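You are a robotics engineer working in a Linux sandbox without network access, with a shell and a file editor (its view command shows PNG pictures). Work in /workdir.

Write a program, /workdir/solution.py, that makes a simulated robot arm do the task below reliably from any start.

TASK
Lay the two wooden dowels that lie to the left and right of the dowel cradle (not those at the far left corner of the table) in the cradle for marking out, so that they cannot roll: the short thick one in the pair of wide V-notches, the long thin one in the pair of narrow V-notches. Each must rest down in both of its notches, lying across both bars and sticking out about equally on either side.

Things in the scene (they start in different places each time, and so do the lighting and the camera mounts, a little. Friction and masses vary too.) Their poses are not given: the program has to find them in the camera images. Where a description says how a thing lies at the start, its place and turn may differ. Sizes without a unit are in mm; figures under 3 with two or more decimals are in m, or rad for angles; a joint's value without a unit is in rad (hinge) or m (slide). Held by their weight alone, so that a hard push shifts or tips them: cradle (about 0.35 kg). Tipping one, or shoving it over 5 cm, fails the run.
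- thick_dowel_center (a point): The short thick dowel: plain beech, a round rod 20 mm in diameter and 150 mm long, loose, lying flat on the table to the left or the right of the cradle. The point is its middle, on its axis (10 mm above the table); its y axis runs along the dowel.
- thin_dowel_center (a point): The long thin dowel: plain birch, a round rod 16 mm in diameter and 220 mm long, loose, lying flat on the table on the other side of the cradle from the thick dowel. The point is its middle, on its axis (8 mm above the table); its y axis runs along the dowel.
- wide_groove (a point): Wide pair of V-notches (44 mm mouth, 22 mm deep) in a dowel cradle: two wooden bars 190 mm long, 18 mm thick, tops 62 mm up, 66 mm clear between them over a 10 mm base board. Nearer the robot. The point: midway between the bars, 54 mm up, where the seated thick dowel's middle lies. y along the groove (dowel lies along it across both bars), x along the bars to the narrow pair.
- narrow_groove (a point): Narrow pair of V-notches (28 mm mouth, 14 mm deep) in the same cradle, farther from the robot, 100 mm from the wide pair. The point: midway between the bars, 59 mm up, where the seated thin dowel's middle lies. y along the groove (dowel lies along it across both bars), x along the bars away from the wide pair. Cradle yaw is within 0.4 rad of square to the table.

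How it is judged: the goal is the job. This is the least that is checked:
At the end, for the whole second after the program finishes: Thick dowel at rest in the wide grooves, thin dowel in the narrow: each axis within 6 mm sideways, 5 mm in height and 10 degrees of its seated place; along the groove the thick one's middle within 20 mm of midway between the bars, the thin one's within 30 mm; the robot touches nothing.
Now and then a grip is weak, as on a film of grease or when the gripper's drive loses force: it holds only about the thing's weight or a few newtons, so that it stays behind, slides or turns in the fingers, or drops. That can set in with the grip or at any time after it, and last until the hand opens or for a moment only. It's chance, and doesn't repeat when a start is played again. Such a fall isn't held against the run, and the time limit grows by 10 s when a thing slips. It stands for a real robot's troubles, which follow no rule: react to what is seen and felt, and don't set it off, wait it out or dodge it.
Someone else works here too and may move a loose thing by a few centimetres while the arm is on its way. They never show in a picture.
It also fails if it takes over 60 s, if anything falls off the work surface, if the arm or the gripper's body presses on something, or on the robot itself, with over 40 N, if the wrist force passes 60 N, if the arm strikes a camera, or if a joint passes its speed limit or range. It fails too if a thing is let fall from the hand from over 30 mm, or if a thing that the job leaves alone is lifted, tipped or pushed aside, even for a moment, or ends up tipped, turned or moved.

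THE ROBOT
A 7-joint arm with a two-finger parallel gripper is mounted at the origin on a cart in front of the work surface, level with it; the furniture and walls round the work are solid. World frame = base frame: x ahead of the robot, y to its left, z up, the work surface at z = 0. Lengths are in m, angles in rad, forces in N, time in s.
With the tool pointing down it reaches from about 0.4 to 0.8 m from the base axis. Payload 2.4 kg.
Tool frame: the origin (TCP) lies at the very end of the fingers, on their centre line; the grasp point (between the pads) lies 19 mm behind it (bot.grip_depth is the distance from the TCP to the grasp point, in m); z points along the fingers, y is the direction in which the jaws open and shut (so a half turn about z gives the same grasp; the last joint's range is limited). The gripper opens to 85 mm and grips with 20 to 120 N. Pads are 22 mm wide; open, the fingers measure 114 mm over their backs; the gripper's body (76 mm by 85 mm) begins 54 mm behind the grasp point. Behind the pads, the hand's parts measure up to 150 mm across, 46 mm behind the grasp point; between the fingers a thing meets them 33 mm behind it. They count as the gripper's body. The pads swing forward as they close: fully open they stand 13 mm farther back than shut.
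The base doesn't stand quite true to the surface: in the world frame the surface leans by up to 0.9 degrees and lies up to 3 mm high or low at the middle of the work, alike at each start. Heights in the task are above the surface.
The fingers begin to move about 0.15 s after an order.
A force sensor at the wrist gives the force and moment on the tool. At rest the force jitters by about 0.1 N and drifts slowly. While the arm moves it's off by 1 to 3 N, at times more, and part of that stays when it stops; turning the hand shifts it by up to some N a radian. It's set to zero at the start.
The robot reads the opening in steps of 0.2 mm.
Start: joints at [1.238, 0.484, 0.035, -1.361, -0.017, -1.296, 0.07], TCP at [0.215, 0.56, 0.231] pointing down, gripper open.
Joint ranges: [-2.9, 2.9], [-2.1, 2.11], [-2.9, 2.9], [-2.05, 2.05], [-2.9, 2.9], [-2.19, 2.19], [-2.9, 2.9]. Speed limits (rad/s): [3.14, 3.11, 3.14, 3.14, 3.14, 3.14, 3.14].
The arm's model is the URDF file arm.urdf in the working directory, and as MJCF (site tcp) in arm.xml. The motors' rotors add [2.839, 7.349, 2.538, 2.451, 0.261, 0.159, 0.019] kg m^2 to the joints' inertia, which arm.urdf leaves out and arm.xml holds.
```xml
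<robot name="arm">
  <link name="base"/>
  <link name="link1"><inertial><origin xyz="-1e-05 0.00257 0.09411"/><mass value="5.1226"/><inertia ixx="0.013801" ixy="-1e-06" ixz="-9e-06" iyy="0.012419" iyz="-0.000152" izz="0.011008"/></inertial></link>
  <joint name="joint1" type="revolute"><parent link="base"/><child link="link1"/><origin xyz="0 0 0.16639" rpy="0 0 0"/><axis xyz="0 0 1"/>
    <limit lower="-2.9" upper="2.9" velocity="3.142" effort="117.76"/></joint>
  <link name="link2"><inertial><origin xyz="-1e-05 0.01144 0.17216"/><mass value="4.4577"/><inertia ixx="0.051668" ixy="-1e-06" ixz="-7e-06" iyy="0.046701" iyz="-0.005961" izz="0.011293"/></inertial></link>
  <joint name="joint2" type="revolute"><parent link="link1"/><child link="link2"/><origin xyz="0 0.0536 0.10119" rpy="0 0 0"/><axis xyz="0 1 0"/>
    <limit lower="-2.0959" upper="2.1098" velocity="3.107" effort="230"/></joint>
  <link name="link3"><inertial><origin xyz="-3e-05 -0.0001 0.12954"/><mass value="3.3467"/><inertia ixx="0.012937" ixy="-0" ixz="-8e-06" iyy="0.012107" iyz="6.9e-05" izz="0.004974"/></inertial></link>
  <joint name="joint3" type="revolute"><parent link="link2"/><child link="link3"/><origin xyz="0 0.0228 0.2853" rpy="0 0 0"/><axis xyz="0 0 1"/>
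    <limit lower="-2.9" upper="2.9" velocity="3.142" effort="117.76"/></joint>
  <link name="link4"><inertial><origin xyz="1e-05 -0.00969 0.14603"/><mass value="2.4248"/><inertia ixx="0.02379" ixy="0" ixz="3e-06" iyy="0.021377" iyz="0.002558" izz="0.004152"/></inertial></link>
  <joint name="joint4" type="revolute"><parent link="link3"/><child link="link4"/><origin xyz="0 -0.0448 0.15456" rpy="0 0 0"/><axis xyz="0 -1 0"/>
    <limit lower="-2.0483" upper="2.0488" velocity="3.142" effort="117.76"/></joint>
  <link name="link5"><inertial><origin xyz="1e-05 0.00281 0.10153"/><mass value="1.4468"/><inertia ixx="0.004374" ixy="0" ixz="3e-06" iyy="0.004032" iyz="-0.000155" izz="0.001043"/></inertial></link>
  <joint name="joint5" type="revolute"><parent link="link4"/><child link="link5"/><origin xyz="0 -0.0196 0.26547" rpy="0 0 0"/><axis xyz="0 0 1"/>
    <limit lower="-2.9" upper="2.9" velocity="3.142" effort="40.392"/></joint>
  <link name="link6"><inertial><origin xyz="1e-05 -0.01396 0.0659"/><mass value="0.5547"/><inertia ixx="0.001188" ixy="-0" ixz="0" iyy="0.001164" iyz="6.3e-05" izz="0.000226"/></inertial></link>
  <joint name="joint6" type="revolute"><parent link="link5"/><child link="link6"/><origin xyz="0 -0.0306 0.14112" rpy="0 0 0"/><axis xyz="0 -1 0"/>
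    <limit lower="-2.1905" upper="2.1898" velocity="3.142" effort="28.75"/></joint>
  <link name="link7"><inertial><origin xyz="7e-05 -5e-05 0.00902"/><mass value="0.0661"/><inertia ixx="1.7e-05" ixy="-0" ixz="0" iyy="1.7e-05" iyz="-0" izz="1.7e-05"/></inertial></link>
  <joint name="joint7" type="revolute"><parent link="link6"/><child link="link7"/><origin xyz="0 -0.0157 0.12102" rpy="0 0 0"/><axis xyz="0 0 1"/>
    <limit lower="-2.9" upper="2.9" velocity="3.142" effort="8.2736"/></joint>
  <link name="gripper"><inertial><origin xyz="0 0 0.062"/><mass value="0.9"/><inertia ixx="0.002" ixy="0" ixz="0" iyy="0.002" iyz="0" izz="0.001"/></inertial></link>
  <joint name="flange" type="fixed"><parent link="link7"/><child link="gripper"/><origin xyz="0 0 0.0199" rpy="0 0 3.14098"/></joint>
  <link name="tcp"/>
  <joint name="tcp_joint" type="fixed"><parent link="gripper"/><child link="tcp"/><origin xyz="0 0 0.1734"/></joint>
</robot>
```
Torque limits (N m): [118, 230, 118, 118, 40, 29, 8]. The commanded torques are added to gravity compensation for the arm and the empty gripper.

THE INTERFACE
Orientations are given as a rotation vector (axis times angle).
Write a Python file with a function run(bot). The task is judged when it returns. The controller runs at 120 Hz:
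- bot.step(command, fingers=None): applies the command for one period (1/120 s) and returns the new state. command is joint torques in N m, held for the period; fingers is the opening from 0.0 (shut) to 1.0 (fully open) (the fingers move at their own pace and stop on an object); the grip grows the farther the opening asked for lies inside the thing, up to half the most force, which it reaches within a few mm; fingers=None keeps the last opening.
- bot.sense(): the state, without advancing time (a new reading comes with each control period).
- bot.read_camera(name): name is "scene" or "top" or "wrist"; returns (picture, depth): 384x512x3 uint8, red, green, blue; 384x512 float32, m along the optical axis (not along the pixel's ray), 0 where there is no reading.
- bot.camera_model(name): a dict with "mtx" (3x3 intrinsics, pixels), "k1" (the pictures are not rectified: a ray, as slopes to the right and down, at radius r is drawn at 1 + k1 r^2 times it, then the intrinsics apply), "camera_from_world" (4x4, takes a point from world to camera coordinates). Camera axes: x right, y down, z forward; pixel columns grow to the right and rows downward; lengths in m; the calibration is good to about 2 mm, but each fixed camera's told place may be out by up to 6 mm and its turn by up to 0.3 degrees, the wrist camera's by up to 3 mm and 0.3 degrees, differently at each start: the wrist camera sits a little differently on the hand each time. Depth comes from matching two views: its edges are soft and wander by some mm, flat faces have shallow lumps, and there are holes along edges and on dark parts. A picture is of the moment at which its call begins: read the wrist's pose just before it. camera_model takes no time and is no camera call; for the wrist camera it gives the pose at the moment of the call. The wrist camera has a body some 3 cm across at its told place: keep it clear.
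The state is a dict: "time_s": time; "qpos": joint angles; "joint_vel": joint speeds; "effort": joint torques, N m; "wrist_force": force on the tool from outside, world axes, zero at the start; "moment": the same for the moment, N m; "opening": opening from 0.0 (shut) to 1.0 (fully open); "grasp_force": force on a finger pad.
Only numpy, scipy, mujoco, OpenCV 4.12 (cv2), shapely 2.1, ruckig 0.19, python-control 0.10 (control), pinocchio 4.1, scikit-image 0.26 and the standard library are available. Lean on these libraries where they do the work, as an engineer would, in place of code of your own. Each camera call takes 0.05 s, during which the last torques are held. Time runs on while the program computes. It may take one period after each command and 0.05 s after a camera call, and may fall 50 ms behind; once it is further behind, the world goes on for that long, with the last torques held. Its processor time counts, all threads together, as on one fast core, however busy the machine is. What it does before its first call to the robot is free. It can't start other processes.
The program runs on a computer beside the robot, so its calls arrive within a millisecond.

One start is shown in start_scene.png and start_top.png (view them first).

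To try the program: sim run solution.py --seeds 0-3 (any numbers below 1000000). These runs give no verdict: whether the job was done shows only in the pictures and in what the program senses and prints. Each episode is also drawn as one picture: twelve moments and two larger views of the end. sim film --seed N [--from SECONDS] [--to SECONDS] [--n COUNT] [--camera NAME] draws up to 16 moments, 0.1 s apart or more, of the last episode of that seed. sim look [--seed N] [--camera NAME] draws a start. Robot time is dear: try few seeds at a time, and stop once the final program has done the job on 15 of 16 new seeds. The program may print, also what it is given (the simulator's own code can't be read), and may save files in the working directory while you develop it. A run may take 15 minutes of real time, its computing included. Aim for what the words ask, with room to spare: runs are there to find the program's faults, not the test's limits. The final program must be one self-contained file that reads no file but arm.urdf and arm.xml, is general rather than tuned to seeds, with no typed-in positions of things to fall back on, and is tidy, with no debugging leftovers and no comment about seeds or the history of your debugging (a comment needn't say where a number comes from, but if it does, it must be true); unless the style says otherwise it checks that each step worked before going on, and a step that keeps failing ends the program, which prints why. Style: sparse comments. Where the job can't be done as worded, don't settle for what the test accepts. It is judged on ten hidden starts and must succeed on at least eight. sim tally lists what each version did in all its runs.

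View /workdir/start_scene.png

View /workdir/start_top.png

```bash
cd /workdir; ls -la; cat arm.xml; sim --help; nproc
```

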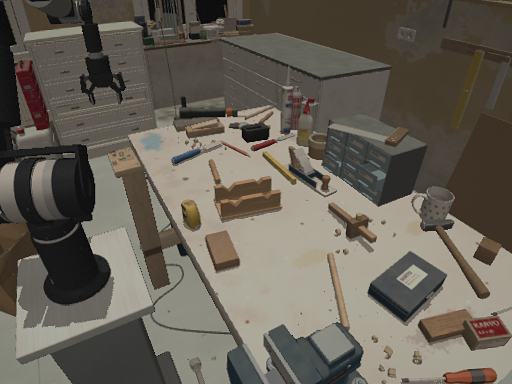

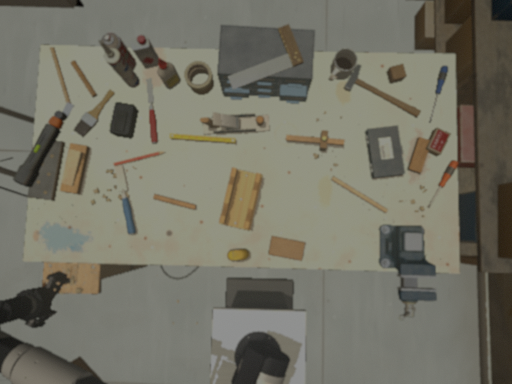

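```text
total 520
drwxr-xr-x  3 agent agent   4096 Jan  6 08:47 .
drwxr-xr-x 23 root  root    4096 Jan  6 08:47 ..
-rw-r--r--  1 agent agent   3470 Jan  1  1970 arm.urdf
-rw-r--r--  1 agent agent   2407 Jan  1  1970 arm.xml
drwxr-xr-x  2 agent agent   4096 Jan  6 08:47 pics
-rw-r--r--  1 agent agent 271939 Jan  1  1970 start_scene.png
-rw-r--r--  1 agent agent 236391 Jan  1  1970 start_top.png
<mujoco model="arm">
  <compiler angle="radian" eulerseq="XYZ"/>
  <worldbody>
    <body name="link1" pos="0 0 0.16639" euler="0 0 0">
      <joint name="joint1" axis="0 0 1" range="-2.9 2.9" armature="2.84"/>
      <inertial pos="-1e-05 0.00257 0.09411" mass="5.1226" fullinertia="0.013801 0.012419 0.011008 -1e-06 -9e-06 -0.000152"/>
      <body name="link2" pos="0 0.0536 0.10119" euler="0 0 0">
        <joint name="joint2" axis="0 1 0" range="-2.0959 2.1098" armature="7.35"/>
        <inertial pos="-1e-05 0.01144 0.17216" mass="4.4577" fullinertia="0.051668 0.046701 0.011293 -1e-06 -7e-06 -0.005961"/>
        <body name="link3" pos="0 0.0228 0.2853" euler="0 0 0">
          <joint name="joint3" axis="0 0 1" range="-2.9 2.9" armature="2.54"/>
          <inertial pos="-3e-05 -0.0001 0.12954" mass="3.3467" fullinertia="0.012937 0.012107 0.004974 -0 -8e-06 6.9e-05"/>
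          <body name="link4" pos="0 -0.0448 0.15456" euler="0 0 0">
            <joint name="joint4" axis="0 -1 0" range="-2.0483 2.0488" armature="2.45"/>
            <inertial pos="1e-05 -0.00969 0.14603" mass="2.4248" fullinertia="0.02379 0.021377 0.004152 0 3e-06 0.002558"/>
            <body name="link5" pos="0 -0.0196 0.26547" euler="0 0 0">
              <joint name="joint5" axis="0 0 1" range="-2.9 2.9" armature="0.261"/>
              <inertial pos="1e-05 0.00281 0.10153" mass="1.4468" fullinertia="0.004374 0.004032 0.001043 0 3e-06 -0.000155"/>
              <body name="link6" pos="0 -0.0306 0.14112" euler="0 0 0">
                <joint name="joint6" axis="0 -1 0" range="-2.1905 2.1898" armature="0.159"/>
                <inertial pos="1e-05 -0.01396 0.0659" mass="0.5547" fullinertia="0.001188 0.001164 0.000226 -0 0 6.3e-05"/>
                <body name="link7" pos="0 -0.0157 0.12102" euler="0 0 0">
                  <joint name="joint7" axis="0 0 1" range="-2.9 2.9" armature="0.0186"/>
                  <inertial pos="7e-05 -5e-05 0.00902" mass="0.0661" fullinertia="1.7e-05 1.7e-05 1.7e-05 -0 0 -0"/>
                  <body name="gripper" pos="0 0 0.0199" euler="0 0 3.14098">
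                    <inertial pos="0 0 0.062" mass="0.9" diaginertia="0.002 0.002 0.001"/>
                    <site name="tcp" pos="0 0 0.1734"/>
                  </body>
                </body>
              </body>
            </body>
          </body>
        </body>
      </body>
    </body>
  </worldbody>
</mujoco>usage: sim [-h] {run,look,film,tally} ...

positional arguments:
  {run,look,film,tally}

options:
  -h, --help            show this help message and exit
4
```

```bash
cd /workdir; for c in run look film tally; do sim $c --help; done; for s in 1 2 3 4 5 6; do sim look --seed $s --camera top; done; ls pics
```

```text
usage: sim run [-h] [--seeds SEEDS] [--film] program

positional arguments:
  program

options:
  -h, --help     show this help message and exit
  --seeds SEEDS
  --film
usage: sim look [-h] [--seed SEED] [--camera CAMERA]

options:
  -h, --help       show this help message and exit
  --seed SEED
  --camera CAMERA
usage: sim film [-h] [--seed SEED] [--from START] [--to STOP] [--n N]
                [--camera CAMERA]

options:
  -h, --help       show this help message and exit
  --seed SEED
  --from START
  --to STOP
  --n N
  --camera CAMERA
usage: sim tally [-h] [program]

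positional arguments:
  program

options:
  -h, --help  show this help message and exit
picture: /workdir/pics/look_1.png
picture: /workdir/pics/look_2.png
picture: /workdir/pics/look_3.png
picture: /workdir/pics/look_4.png
picture: /workdir/pics/look_5.png
picture: /workdir/pics/look_6.png
look_1.png
look_2.png
look_3.png
look_4.png
look_5.png
look_6.png
```

```bash
cd /workdir; for s in 7 8 9 10 11 12; do sim look --seed $s --camera top; done; python3 -c "
import cv2,numpy as np
im=[cv2.imread(f'pics/look_{i}.png') for i in range(1,13)]
print(im[0].shape)
im=[cv2.resize(i,(512,384))[20:290] for i in im]
cv2.imwrite('m.png',np.vstack([np.hstack(im[i:i+3]) for i in range(0,12,3)]))"
```

View /workdir/m.png

```text
picture: /workdir/pics/look_7.png
picture: /workdir/pics/look_8.png
picture: /workdir/pics/look_9.png
picture: /workdir/pics/look_10.png
picture: /workdir/pics/look_11.png
picture: /workdir/pics/look_12.png
(384, 512, 3)
```

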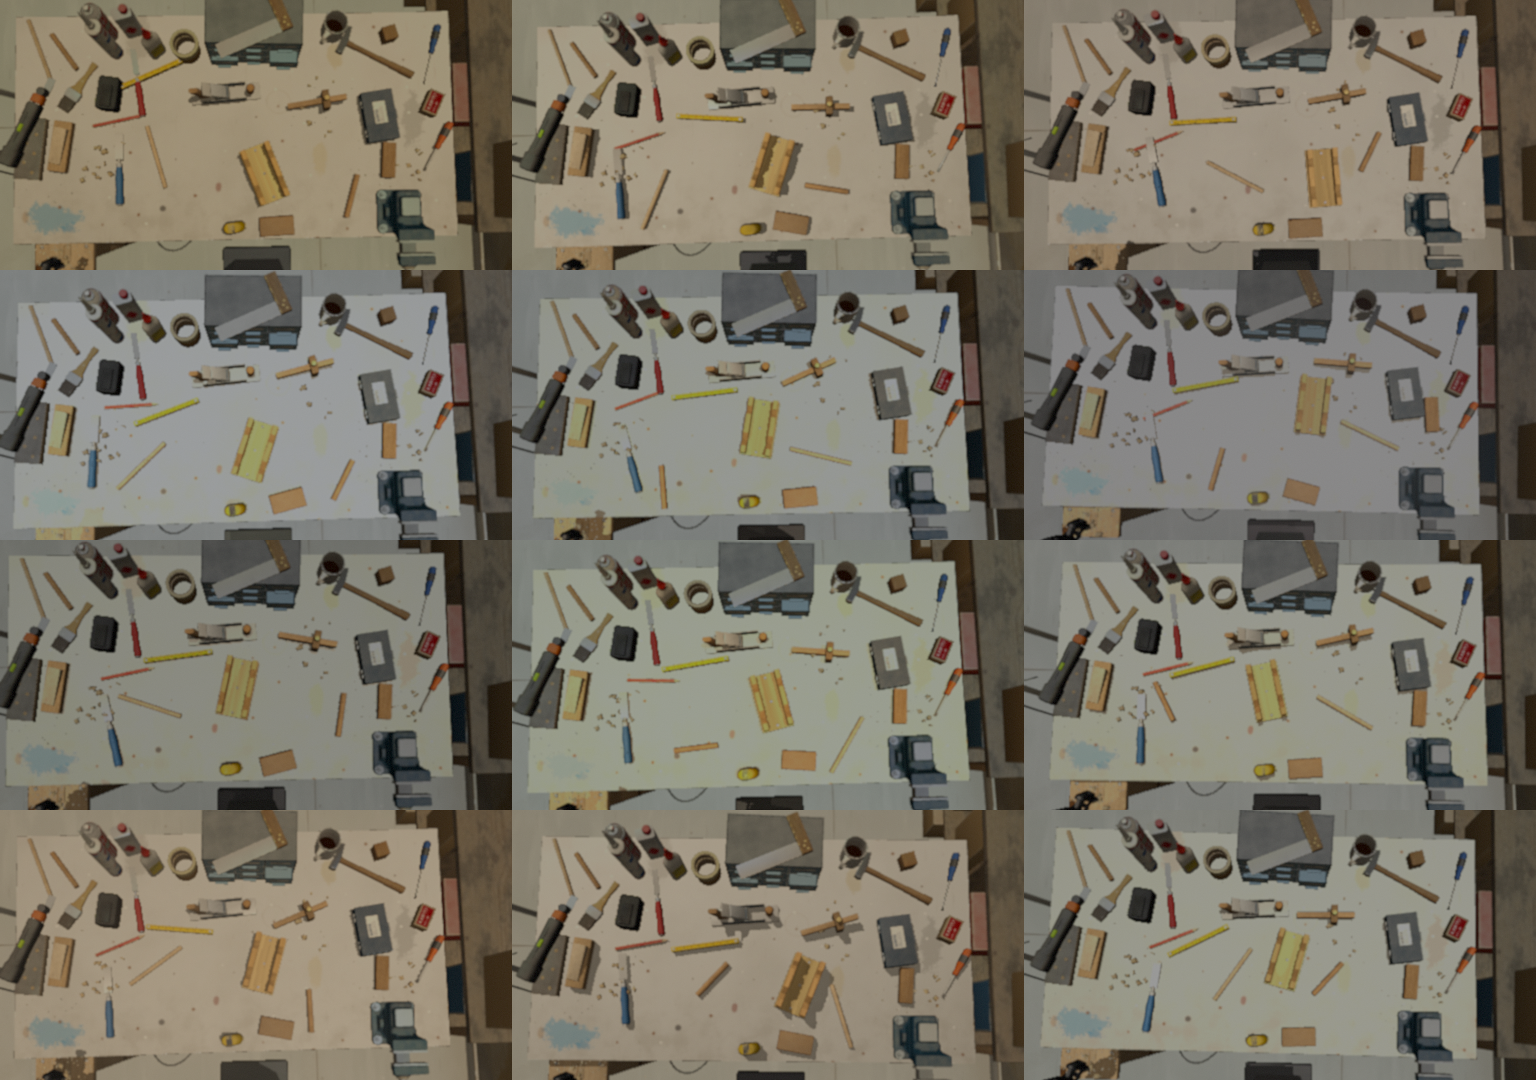

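```bash
cd /workdir; mkdir -p data; cat > cap0.py <<'E'
import numpy as np, pickle, glob
def run(bot):
    out={}
    s=bot.sense(); print(s, bot.grip_depth)
    for n in ('top','scene','wrist'):
        out[n]=(bot.camera_model(n),)+tuple(bot.read_camera(n))
    out['s']=s
    print(out['wrist'][0], out['top'][0], out['scene'][0])
    import time
    pickle.dump(out,open('data/c0_%d.pkl'%time.time_ns(),'wb'))
E
sim run cap0.py --seeds 1-4; ls data
```

```text
seed 1: ran (1.45 s)
  peaks (forces smoothed over 0.04 s; joint_speed as a share of its limit): {'wrist_N': 0.03, 'joint_speed': 0.0}
  printed:
    {'time_s': 0.0, 'qpos': array([ 1.23772406,  0.48552268,  0.03537712, -1.36186685, -0.01700741,
           -1.29649409,  0.07009927]), 'joint_vel': array([-1.50514671e-03, -8.03522256e-05,  1.88585140e-03,  1.45621055e-03,
            1.04685336e-03,  1.36928603e-03,  7.67974188e-04]), 'effort': array([-3.60587433e-01, -3.53432964e+01, -1.73230330e+00,  1.42103166e+01,
           -6.30686615e-01, -1.70992324e-02,  8.77941162e-03]), 'wrist_force': array([0., 0., 0.]), 'moment': array([ 0.00228114, -0.00521915,  0.00154414]), 'grasp_force': 0.0, 'opening': 1.0009484777517563} 0.0187
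    {'mtx': array([[347.4477229 ,   0.        , 251.33324977],
           [  0.        , 347.4477229 , 195.41704426],
           [  0.        ,   0.        ,   1.        ]]), 'k1': 0.029728147126742807, 'camera_from_world': array([[ 9.33898543e-01, -3.57538120e-01,  5.98127926e-05,
            -1.06815975e-02],
           [-3.40993222e-01, -8.90632528e-01,  3.00827729e-01,
             5.32820647e-01],
           [-1.07504109e-01, -2.80962973e-01, -9.53678496e-01,
             5.57839067e-01],
           [ 0.00000000e+00,  0.00000000e+00,  0.00000000e+00,
             1.00000000e+00]])} {'mtx': array([[403.52064083,   0.        , 256.70761499],
           [  0.        , 403.52064083, 193.72191285],
           [  0.        ,   0.        ,   1.        ]]), 'k1': 0.01828529756276643, 'camera_from_world': array([[-0.01929159, -0.99980046, -0.00518493,  0.014776  ],
           [-0.99872127,  0.01951263, -0.04663787,  0.50624979],
           [ 0.04672974,  0.00427858, -0.99889841,  1.35520946],
           [ 0.        ,  0.        ,  0.        ,  1.        ]])} {'mtx': array([[327.81770523,   0.        , 253.07808459],
           [  0.        , 327.81770523, 194.46681456],
           [  0.        ,   0.        ,   1.        ]]), 'k1': -0.0730739467471733, 'camera_from_world': array([[ 0.85946613, -0.51097265, -0.01499718, -0.46067657],
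           [-0.3083542 , -0.49481219, -0.8124522 ,  0.23005326],
           [ 0.40772007,  0.7028996 , -0.58283488,  0.80661208],
           [ 0.        ,  0.        ,  0.        ,  1.        ]])}
seed 2: ran (1.45 s)
  peaks (forces smoothed over 0.04 s; joint_speed as a share of its limit): {'wrist_N': 0.03, 'joint_speed': 0.0}
  printed:
    {'time_s': 0.0, 'qpos': array([ 1.23772604,  0.48552273,  0.03537807, -1.36186552, -0.01700901,
           -1.29649291,  0.07010025]), 'joint_vel': array([ 0.00107913,  0.00061768,  0.00104536, -0.00133275,  0.00083088,
            0.0004766 ,  0.00022717]), 'effort': array([-3.62060833e-01, -3.53521686e+01, -1.74674985e+00,  1.41987049e+01,
           -6.36648838e-01, -2.01556244e-02, -1.52451313e-03]), 'wrist_force': array([0., 0., 0.]), 'moment': array([ 0.0005745 ,  0.00299719, -0.00163238]), 'grasp_force': 0.0, 'opening': 1.0009484777517563} 0.0187
    {'mtx': array([[347.4477229 ,   0.        , 251.33324977],
           [  0.        , 347.4477229 , 195.41704426],
           [  0.        ,   0.        ,   1.        ]]), 'k1': 0.029728147126742807, 'camera_from_world': array([[ 9.33898543e-01, -3.57538120e-01,  5.98127926e-05,
            -1.06790082e-02],
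           [-3.40993222e-01, -8.90632528e-01,  3.00827729e-01,
             5.32816731e-01],
           [-1.07504109e-01, -2.80962973e-01, -9.53678496e-01,
             5.57840421e-01],
           [ 0.00000000e+00,  0.00000000e+00,  0.00000000e+00,
             1.00000000e+00]])} {'mtx': array([[403.52064083,   0.        , 256.70761499],
           [  0.        , 403.52064083, 193.72191285],
           [  0.        ,   0.        ,   1.        ]]), 'k1': 0.01828529756276643, 'camera_from_world': array([[-0.02947264, -0.99944185, -0.01572723,  0.0260269 ],
           [-0.99721325,  0.03047845, -0.06809408,  0.52390293],
           [ 0.06853542,  0.01367649, -0.99755494,  1.37357712],
           [ 0.        ,  0.        ,  0.        ,  1.        ]])} {'mtx': array([[327.81770523,   0.        , 253.07808459],
           [  0.        , 327.81770523, 194.46681456],
           [  0.        ,   0.        ,   1.        ]]), 'k1': -0.0730739467471733, 'camera_from_world': array([[ 0.86457968, -0.50241841, -0.0088163 , -0.45090663],
           [-0.30318911, -0.5075866 , -0.80649377,  0.20560534],
           [ 0.40072228,  0.69995113, -0.59117685,  0.8359081 ],
           [ 0.        ,  0.        ,  0.        ,  1.        ]])}
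seed 3: ran (1.45 s)
  peaks (forces smoothed over 0.04 s; joint_speed as a share of its limit): {'wrist_N': 0.03, 'joint_speed': 0.0}
  printed:
    {'time_s': 0.0, 'qpos': array([ 1.23772462,  0.48552247,  0.0353766 , -1.36186569, -0.01700543,
           -1.29649487,  0.07010071]), 'joint_vel': array([ 1.65908965e-04,  9.62970678e-04, -3.48344112e-04, -9.25402964e-04,
           -1.67240463e-05, -1.02319411e-03, -9.78705209e-07]), 'effort': array([-3.52247361e-01, -3.53480409e+01, -1.74170335e+00,  1.41898775e+01,
           -6.36900136e-01, -1.45452567e-02,  1.07967395e-02]), 'wrist_force': array([0., 0., 0.]), 'moment': array([-0.0015182 , -0.00211057, -0.00322743]), 'grasp_force': 0.0, 'opening': 1.0009484777517563} 0.0187
    {'mtx': array([[347.4477229 ,   0.        , 251.33324977],
           [  0.        , 347.4477229 , 195.41704426],
           [  0.        ,   0.        ,   1.        ]]), 'k1': 0.029728147126742807, 'camera_from_world': array([[ 9.33898543e-01, -3.57538120e-01,  5.98127926e-05,
            -1.06831849e-02],
           [-3.40993222e-01, -8.90632528e-01,  3.00827729e-01,
             5.32820246e-01],
           [-1.07504109e-01, -2.80962973e-01, -9.53678496e-01,
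             5.57838280e-01],
           [ 0.00000000e+00,  0.00000000e+00,  0.00000000e+00,
             1.00000000e+00]])} {'mtx': array([[403.52064083,   0.        , 256.70761499],
           [  0.        , 403.52064083, 193.72191285],
           [  0.        ,   0.        ,   1.        ]]), 'k1': 0.01828529756276643, 'camera_from_world': array([[-0.01257652, -0.999822  , -0.01406442,  0.01618317],
           [-0.99843543,  0.013323  , -0.05430651,  0.51979329],
           [ 0.05448423,  0.01335943, -0.99842526,  1.37479762],
           [ 0.        ,  0.        ,  0.        ,  1.        ]])} {'mtx': array([[327.81770523,   0.        , 253.07808459],
           [  0.        , 327.81770523, 194.46681456],
           [  0.        ,   0.        ,   1.        ]]), 'k1': -0.0730739467471733, 'camera_from_world': array([[ 0.87981724, -0.47521332,  0.00969165, -0.44854414],
           [-0.26987089, -0.51622015, -0.81282621,  0.21184273],
           [ 0.39126887,  0.71252302, -0.58242563,  0.83063948],
           [ 0.        ,  0.        ,  0.        ,  1.        ]])}
seed 4: ran (1.45 s)
  peaks (forces smoothed over 0.04 s; joint_speed as a share of its limit): {'wrist_N': 0.03, 'joint_speed': 0.0}
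  printed:
    {'time_s': 0.0, 'qpos': array([ 1.23772441,  0.48552274,  0.03537765, -1.36186451, -0.01700711,
           -1.29649497,  0.07009752]), 'joint_vel': array([-5.17299692e-04, -7.82425265e-04, -8.06274057e-04,  3.55317119e-04,
            6.54268263e-04, -3.09151843e-04, -5.51482213e-06]), 'effort': array([-3.58592034e-01, -3.53599913e+01, -1.74523561e+00,  1.42004776e+01,
           -6.41297303e-01, -7.43058021e-03, -3.86609157e-03]), 'wrist_force': array([0., 0., 0.]), 'moment': array([ 0.00599469, -0.00430563,  0.00643761]), 'grasp_force': 0.0, 'opening': 1.0009484777517563} 0.0187
    {'mtx': array([[347.4477229 ,   0.        , 251.33324977],
           [  0.        , 347.4477229 , 195.41704426],
           [  0.        ,   0.        ,   1.        ]]), 'k1': 0.029728147126742807, 'camera_from_world': array([[ 9.33898543e-01, -3.57538120e-01,  5.98127926e-05,
            -1.06810488e-02],
           [-3.40993222e-01, -8.90632528e-01,  3.00827729e-01,
             5.32821551e-01],
           [-1.07504109e-01, -2.80962973e-01, -9.53678496e-01,
             5.57839331e-01],
           [ 0.00000000e+00,  0.00000000e+00,  0.00000000e+00,
             1.00000000e+00]])} {'mtx': array([[403.52064083,   0.        , 256.70761499],
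           [  0.        , 403.52064083, 193.72191285],
           [  0.        ,   0.        ,   1.        ]]), 'k1': 0.01828529756276643, 'camera_from_world': array([[-0.03288848, -0.99944837, -0.00461577,  0.01830976],
           [-0.99676316,  0.0331384 , -0.07324644,  0.54400711],
           [ 0.073359  ,  0.00219186, -0.99730319,  1.33764025],
           [ 0.        ,  0.        ,  0.        ,  1.        ]])} {'mtx': array([[327.81770523,   0.        , 253.07808459],
           [  0.        , 327.81770523, 194.46681456],
           [  0.        ,   0.        ,   1.        ]]), 'k1': -0.0730739467471733, 'camera_from_world': array([[ 0.86147585, -0.50770453, -0.00977148, -0.45610317],
           [-0.31659445, -0.52195527, -0.79204208,  0.21684731],
           [ 0.39702307,  0.68541871, -0.61038829,  0.82661926],
           [ 0.        ,  0.        ,  0.        ,  1.        ]])}
4 run
c0_1799225353704743962.pkl
c0_1799225353750325945.pkl
c0_1799225353828327911.pkl
c0_1799225354065933211.pkl
```

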